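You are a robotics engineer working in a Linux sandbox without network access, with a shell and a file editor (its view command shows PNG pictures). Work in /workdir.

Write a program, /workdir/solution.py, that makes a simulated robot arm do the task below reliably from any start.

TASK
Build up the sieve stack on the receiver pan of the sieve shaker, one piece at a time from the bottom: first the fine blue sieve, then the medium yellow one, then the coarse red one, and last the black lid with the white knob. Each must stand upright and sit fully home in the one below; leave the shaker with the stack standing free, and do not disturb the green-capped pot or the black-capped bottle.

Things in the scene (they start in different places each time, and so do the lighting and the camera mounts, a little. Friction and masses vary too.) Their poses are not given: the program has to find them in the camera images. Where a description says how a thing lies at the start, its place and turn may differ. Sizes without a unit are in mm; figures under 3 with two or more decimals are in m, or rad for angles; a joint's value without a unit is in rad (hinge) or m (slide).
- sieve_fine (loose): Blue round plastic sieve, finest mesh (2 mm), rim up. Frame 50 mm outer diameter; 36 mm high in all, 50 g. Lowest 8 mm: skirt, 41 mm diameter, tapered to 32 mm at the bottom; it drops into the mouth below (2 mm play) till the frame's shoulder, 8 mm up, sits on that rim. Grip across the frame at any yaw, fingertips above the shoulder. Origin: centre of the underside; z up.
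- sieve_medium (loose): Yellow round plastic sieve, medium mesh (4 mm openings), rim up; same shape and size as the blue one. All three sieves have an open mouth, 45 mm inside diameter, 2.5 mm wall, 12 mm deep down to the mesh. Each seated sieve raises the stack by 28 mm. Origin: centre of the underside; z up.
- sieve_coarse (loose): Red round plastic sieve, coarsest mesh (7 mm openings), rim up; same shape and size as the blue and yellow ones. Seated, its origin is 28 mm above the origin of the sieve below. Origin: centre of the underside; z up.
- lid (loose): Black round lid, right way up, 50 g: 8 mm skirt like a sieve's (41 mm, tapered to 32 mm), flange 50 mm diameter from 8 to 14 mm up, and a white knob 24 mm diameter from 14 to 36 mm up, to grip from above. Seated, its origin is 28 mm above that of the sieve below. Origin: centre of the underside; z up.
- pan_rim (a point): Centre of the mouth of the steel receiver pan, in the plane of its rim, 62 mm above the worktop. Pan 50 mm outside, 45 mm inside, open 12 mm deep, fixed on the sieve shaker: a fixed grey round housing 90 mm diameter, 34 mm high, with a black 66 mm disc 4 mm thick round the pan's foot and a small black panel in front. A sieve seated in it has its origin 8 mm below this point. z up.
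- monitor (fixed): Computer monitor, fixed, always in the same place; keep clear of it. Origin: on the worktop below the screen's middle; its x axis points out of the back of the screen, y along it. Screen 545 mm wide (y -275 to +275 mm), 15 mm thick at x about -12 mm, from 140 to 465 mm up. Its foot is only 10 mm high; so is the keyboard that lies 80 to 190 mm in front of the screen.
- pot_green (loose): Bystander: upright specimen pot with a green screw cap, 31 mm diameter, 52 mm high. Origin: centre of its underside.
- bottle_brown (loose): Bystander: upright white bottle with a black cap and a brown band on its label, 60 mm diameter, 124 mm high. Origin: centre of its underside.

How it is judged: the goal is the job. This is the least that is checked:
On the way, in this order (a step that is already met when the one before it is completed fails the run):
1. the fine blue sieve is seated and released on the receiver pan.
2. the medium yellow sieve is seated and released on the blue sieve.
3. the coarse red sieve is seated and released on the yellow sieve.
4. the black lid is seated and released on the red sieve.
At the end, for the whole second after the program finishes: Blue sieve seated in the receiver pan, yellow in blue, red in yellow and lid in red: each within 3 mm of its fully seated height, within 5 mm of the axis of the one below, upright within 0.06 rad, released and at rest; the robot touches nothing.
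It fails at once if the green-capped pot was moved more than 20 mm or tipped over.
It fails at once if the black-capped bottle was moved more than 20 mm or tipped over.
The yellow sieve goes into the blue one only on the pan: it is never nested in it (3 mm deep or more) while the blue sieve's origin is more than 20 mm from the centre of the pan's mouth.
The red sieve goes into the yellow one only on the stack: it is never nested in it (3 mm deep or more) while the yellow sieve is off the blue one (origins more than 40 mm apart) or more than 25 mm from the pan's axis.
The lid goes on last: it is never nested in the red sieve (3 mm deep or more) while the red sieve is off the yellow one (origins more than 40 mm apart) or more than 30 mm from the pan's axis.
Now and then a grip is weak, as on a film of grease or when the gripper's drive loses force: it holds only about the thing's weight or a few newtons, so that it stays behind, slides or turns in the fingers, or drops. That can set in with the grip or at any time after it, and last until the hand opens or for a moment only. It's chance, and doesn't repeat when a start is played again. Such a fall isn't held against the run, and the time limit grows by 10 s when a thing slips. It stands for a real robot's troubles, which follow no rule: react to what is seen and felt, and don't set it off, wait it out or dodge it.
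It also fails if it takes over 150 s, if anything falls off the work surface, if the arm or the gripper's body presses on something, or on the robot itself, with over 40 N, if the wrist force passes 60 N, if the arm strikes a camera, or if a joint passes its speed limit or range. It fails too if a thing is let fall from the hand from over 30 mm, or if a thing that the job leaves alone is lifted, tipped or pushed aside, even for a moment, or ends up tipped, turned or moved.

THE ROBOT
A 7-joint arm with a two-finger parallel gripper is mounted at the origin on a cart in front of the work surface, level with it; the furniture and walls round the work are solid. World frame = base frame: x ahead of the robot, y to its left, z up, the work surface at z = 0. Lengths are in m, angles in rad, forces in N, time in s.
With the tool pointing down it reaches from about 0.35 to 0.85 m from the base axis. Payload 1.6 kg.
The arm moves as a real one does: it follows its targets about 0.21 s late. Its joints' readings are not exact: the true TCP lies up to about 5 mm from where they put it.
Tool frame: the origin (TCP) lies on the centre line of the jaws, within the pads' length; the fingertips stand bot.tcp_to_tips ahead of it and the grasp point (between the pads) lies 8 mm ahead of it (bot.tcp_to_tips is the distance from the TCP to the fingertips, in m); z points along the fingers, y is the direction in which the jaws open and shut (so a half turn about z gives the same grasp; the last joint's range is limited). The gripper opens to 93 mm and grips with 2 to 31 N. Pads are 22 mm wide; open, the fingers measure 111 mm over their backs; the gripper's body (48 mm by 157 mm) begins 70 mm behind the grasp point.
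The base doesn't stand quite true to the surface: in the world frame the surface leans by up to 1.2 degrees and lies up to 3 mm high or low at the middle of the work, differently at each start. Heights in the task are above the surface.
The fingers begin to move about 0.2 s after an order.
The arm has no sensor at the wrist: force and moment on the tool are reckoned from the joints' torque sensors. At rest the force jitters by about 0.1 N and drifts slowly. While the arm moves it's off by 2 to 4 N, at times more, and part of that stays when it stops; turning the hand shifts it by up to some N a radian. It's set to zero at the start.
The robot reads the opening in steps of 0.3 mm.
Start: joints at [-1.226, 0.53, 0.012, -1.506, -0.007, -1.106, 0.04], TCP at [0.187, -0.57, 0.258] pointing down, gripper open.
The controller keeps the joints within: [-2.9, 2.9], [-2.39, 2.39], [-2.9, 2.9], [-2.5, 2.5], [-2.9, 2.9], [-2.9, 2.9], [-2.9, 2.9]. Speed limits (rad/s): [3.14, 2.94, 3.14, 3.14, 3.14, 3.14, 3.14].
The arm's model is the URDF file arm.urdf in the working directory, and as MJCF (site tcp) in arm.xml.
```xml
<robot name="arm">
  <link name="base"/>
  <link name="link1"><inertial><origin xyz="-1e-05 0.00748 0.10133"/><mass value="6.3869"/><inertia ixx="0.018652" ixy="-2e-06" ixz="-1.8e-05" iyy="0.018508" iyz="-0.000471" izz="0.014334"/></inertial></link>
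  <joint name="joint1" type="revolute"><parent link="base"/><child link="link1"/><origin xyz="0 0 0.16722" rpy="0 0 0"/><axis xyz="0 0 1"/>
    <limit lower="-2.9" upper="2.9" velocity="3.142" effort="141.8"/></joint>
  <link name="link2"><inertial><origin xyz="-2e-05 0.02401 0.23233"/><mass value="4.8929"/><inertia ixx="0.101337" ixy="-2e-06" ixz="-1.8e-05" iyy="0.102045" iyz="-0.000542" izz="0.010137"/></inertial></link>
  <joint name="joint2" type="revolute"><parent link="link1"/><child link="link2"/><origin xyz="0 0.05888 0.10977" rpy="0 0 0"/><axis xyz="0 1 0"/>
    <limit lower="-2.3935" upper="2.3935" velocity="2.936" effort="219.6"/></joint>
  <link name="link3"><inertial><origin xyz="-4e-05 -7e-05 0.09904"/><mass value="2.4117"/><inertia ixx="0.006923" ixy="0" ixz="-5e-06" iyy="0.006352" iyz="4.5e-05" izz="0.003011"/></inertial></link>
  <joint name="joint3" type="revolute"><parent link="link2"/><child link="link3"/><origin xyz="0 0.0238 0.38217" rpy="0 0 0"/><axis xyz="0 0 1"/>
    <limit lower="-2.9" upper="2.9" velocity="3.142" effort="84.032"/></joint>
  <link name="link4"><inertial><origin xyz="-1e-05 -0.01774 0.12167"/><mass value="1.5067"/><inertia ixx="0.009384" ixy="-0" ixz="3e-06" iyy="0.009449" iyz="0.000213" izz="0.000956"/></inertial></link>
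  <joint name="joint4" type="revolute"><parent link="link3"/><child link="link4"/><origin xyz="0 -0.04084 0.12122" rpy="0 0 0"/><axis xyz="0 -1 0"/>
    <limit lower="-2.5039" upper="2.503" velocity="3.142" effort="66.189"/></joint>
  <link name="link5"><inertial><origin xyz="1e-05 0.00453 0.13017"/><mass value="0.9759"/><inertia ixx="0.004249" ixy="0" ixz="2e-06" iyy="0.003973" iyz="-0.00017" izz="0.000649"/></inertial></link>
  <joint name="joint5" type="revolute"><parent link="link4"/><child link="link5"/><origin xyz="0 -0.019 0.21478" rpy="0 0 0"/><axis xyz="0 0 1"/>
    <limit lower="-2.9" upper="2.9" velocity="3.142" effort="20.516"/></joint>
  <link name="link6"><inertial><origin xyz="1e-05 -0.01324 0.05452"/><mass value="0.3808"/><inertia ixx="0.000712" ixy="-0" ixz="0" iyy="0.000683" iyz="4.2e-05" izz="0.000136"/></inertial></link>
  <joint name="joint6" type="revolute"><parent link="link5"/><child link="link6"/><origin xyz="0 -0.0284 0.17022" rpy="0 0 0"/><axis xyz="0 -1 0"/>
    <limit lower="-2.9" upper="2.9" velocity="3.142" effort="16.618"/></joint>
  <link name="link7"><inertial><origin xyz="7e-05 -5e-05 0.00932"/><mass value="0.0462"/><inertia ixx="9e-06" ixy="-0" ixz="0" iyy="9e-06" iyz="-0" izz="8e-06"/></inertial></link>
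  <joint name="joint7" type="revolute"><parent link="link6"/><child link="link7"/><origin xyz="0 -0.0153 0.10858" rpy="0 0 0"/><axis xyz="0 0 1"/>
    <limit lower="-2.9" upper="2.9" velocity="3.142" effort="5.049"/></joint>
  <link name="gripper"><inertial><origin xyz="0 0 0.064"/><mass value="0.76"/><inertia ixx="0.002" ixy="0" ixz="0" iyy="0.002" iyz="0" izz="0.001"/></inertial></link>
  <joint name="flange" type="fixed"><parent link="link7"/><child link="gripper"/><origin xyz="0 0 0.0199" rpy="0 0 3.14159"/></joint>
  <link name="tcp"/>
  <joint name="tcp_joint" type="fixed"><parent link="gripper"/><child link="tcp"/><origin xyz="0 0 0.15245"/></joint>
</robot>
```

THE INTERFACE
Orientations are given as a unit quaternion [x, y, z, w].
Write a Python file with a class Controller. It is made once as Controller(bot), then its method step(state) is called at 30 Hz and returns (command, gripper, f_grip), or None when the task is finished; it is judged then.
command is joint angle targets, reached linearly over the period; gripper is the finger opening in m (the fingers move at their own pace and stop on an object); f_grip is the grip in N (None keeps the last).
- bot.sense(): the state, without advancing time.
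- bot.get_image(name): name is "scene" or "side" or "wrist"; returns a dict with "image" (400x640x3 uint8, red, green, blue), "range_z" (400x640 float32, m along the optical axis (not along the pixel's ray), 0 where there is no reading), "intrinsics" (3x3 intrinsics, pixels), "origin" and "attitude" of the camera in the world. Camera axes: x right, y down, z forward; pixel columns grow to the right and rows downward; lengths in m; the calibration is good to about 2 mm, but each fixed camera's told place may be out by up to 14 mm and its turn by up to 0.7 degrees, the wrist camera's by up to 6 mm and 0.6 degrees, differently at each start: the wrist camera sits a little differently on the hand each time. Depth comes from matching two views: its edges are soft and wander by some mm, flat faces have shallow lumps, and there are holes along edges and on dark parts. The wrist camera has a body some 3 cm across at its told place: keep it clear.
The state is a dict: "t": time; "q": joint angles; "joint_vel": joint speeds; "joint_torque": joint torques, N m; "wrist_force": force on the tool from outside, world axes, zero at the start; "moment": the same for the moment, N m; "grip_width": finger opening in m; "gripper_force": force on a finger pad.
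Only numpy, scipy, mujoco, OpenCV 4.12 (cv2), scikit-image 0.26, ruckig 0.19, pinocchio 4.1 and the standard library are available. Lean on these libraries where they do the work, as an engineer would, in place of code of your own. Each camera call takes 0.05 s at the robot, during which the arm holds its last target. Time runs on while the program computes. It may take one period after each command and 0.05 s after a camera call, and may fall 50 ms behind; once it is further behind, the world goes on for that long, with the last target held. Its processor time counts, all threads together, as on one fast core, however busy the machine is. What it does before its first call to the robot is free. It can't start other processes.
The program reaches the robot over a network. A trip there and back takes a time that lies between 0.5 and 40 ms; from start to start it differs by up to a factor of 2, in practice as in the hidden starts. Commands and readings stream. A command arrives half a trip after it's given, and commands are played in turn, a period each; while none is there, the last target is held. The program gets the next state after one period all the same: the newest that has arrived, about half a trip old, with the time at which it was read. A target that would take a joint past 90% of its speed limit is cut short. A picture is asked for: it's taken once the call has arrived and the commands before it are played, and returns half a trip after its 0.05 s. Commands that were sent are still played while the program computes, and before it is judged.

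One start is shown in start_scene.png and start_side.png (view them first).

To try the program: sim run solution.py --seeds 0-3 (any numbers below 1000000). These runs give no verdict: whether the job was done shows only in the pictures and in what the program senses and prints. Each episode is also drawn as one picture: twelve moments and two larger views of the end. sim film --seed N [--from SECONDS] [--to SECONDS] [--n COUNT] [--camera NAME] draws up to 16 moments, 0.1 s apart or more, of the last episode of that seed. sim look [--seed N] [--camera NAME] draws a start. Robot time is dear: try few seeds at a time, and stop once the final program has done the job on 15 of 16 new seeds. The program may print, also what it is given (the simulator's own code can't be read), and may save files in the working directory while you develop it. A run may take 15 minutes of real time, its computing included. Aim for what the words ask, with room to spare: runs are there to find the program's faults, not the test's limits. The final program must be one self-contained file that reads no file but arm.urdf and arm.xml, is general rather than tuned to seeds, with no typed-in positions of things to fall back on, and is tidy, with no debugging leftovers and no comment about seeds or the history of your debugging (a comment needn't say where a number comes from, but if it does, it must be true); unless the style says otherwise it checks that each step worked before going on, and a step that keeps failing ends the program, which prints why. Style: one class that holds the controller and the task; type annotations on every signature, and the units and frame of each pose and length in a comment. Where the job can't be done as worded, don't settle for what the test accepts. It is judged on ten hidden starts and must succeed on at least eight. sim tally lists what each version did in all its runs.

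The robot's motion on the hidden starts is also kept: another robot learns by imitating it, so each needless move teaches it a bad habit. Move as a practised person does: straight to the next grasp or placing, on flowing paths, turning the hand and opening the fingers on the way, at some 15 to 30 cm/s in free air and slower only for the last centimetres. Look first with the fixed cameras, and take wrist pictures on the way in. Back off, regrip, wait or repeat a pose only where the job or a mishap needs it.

View /workdir/start_scene.png

View /workdir/start_side.png

```bash
cd /workdir; ls -la; cat arm.xml; sim --help; nproc; python -V
```

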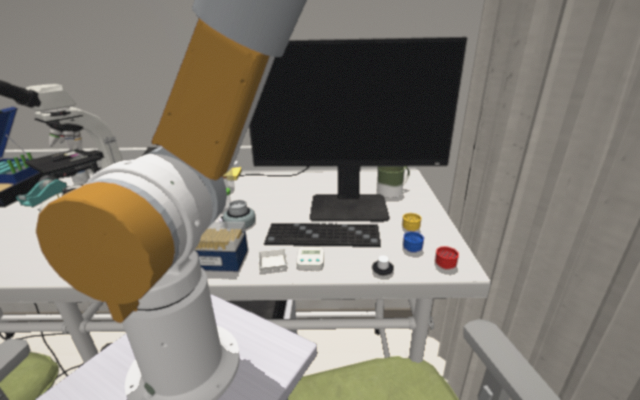

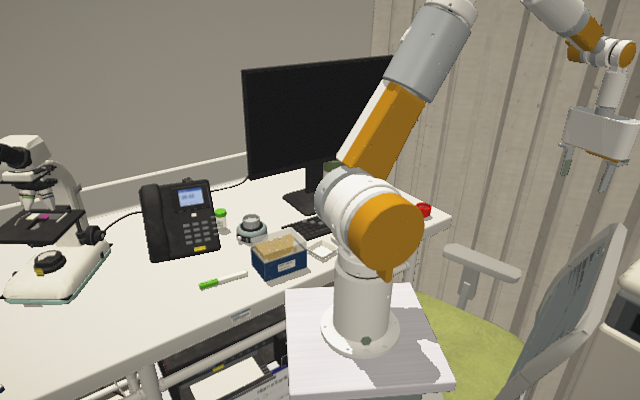

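```text
total 660
drwxr-xr-x  3 agent agent   4096 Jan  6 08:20 .
drwxr-xr-x 23 root  root    4096 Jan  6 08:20 ..
-rw-r--r--  1 agent agent   3467 Jan  1  1970 arm.urdf
-rw-r--r--  1 agent agent   2404 Jan  1  1970 arm.xml
drwxr-xr-x  2 agent agent   4096 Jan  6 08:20 pics
-rw-r--r--  1 agent agent 316659 Jan  1  1970 start_scene.png
-rw-r--r--  1 agent agent 331782 Jan  1  1970 start_side.png
<mujoco model="arm">
  <compiler angle="radian" eulerseq="XYZ"/>
  <worldbody>
    <body name="link1" pos="0 0 0.16722" euler="0 0 0">
      <joint name="joint1" axis="0 0 1" range="-2.9 2.9" armature="4.08"/>
      <inertial pos="-1e-05 0.00748 0.10133" mass="6.3869" fullinertia="0.018652 0.018508 0.014334 -2e-06 -1.8e-05 -0.000471"/>
      <body name="link2" pos="0 0.05888 0.10977" euler="0 0 0">
        <joint name="joint2" axis="0 1 0" range="-2.3935 2.3935" armature="10.9"/>
        <inertial pos="-2e-05 0.02401 0.23233" mass="4.8929" fullinertia="0.101337 0.102045 0.010137 -2e-06 -1.8e-05 -0.000542"/>
        <body name="link3" pos="0 0.0238 0.38217" euler="0 0 0">
          <joint name="joint3" axis="0 0 1" range="-2.9 2.9" armature="2.23"/>
          <inertial pos="-4e-05 -7e-05 0.09904" mass="2.4117" fullinertia="0.006923 0.006352 0.003011 0 -5e-06 4.5e-05"/>
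          <body name="link4" pos="0 -0.04084 0.12122" euler="0 0 0">
            <joint name="joint4" axis="0 -1 0" range="-2.5039 2.503" armature="1.46"/>
            <inertial pos="-1e-05 -0.01774 0.12167" mass="1.5067" fullinertia="0.009384 0.009449 0.000956 -0 3e-06 0.000213"/>
            <body name="link5" pos="0 -0.019 0.21478" euler="0 0 0">
              <joint name="joint5" axis="0 0 1" range="-2.9 2.9" armature="0.145"/>
              <inertial pos="1e-05 0.00453 0.13017" mass="0.9759" fullinertia="0.004249 0.003973 0.000649 0 2e-06 -0.00017"/>
              <body name="link6" pos="0 -0.0284 0.17022" euler="0 0 0">
                <joint name="joint6" axis="0 -1 0" range="-2.9 2.9" armature="0.119"/>
                <inertial pos="1e-05 -0.01324 0.05452" mass="0.3808" fullinertia="0.000712 0.000683 0.000136 -0 0 4.2e-05"/>
                <body name="link7" pos="0 -0.0153 0.10858" euler="0 0 0">
                  <joint name="joint7" axis="0 0 1" range="-2.9 2.9" armature="0.00913"/>
                  <inertial pos="7e-05 -5e-05 0.00932" mass="0.0462" fullinertia="9e-06 9e-06 8e-06 -0 0 -0"/>
                  <body name="gripper" pos="0 0 0.0199" euler="0 0 3.14159">
                    <inertial pos="0 0 0.064" mass="0.76" diaginertia="0.002 0.002 0.001"/>
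                    <site name="tcp" pos="0 0 0.15245"/>
                  </body>
                </body>
              </body>
            </body>
          </body>
        </body>
      </body>
    </body>
  </worldbody>
</mujoco>usage: sim [-h] {run,look,film,tally} ...

positional arguments:
  {run,look,film,tally}

options:
  -h, --help            show this help message and exit
4
Python 3.13.15
```

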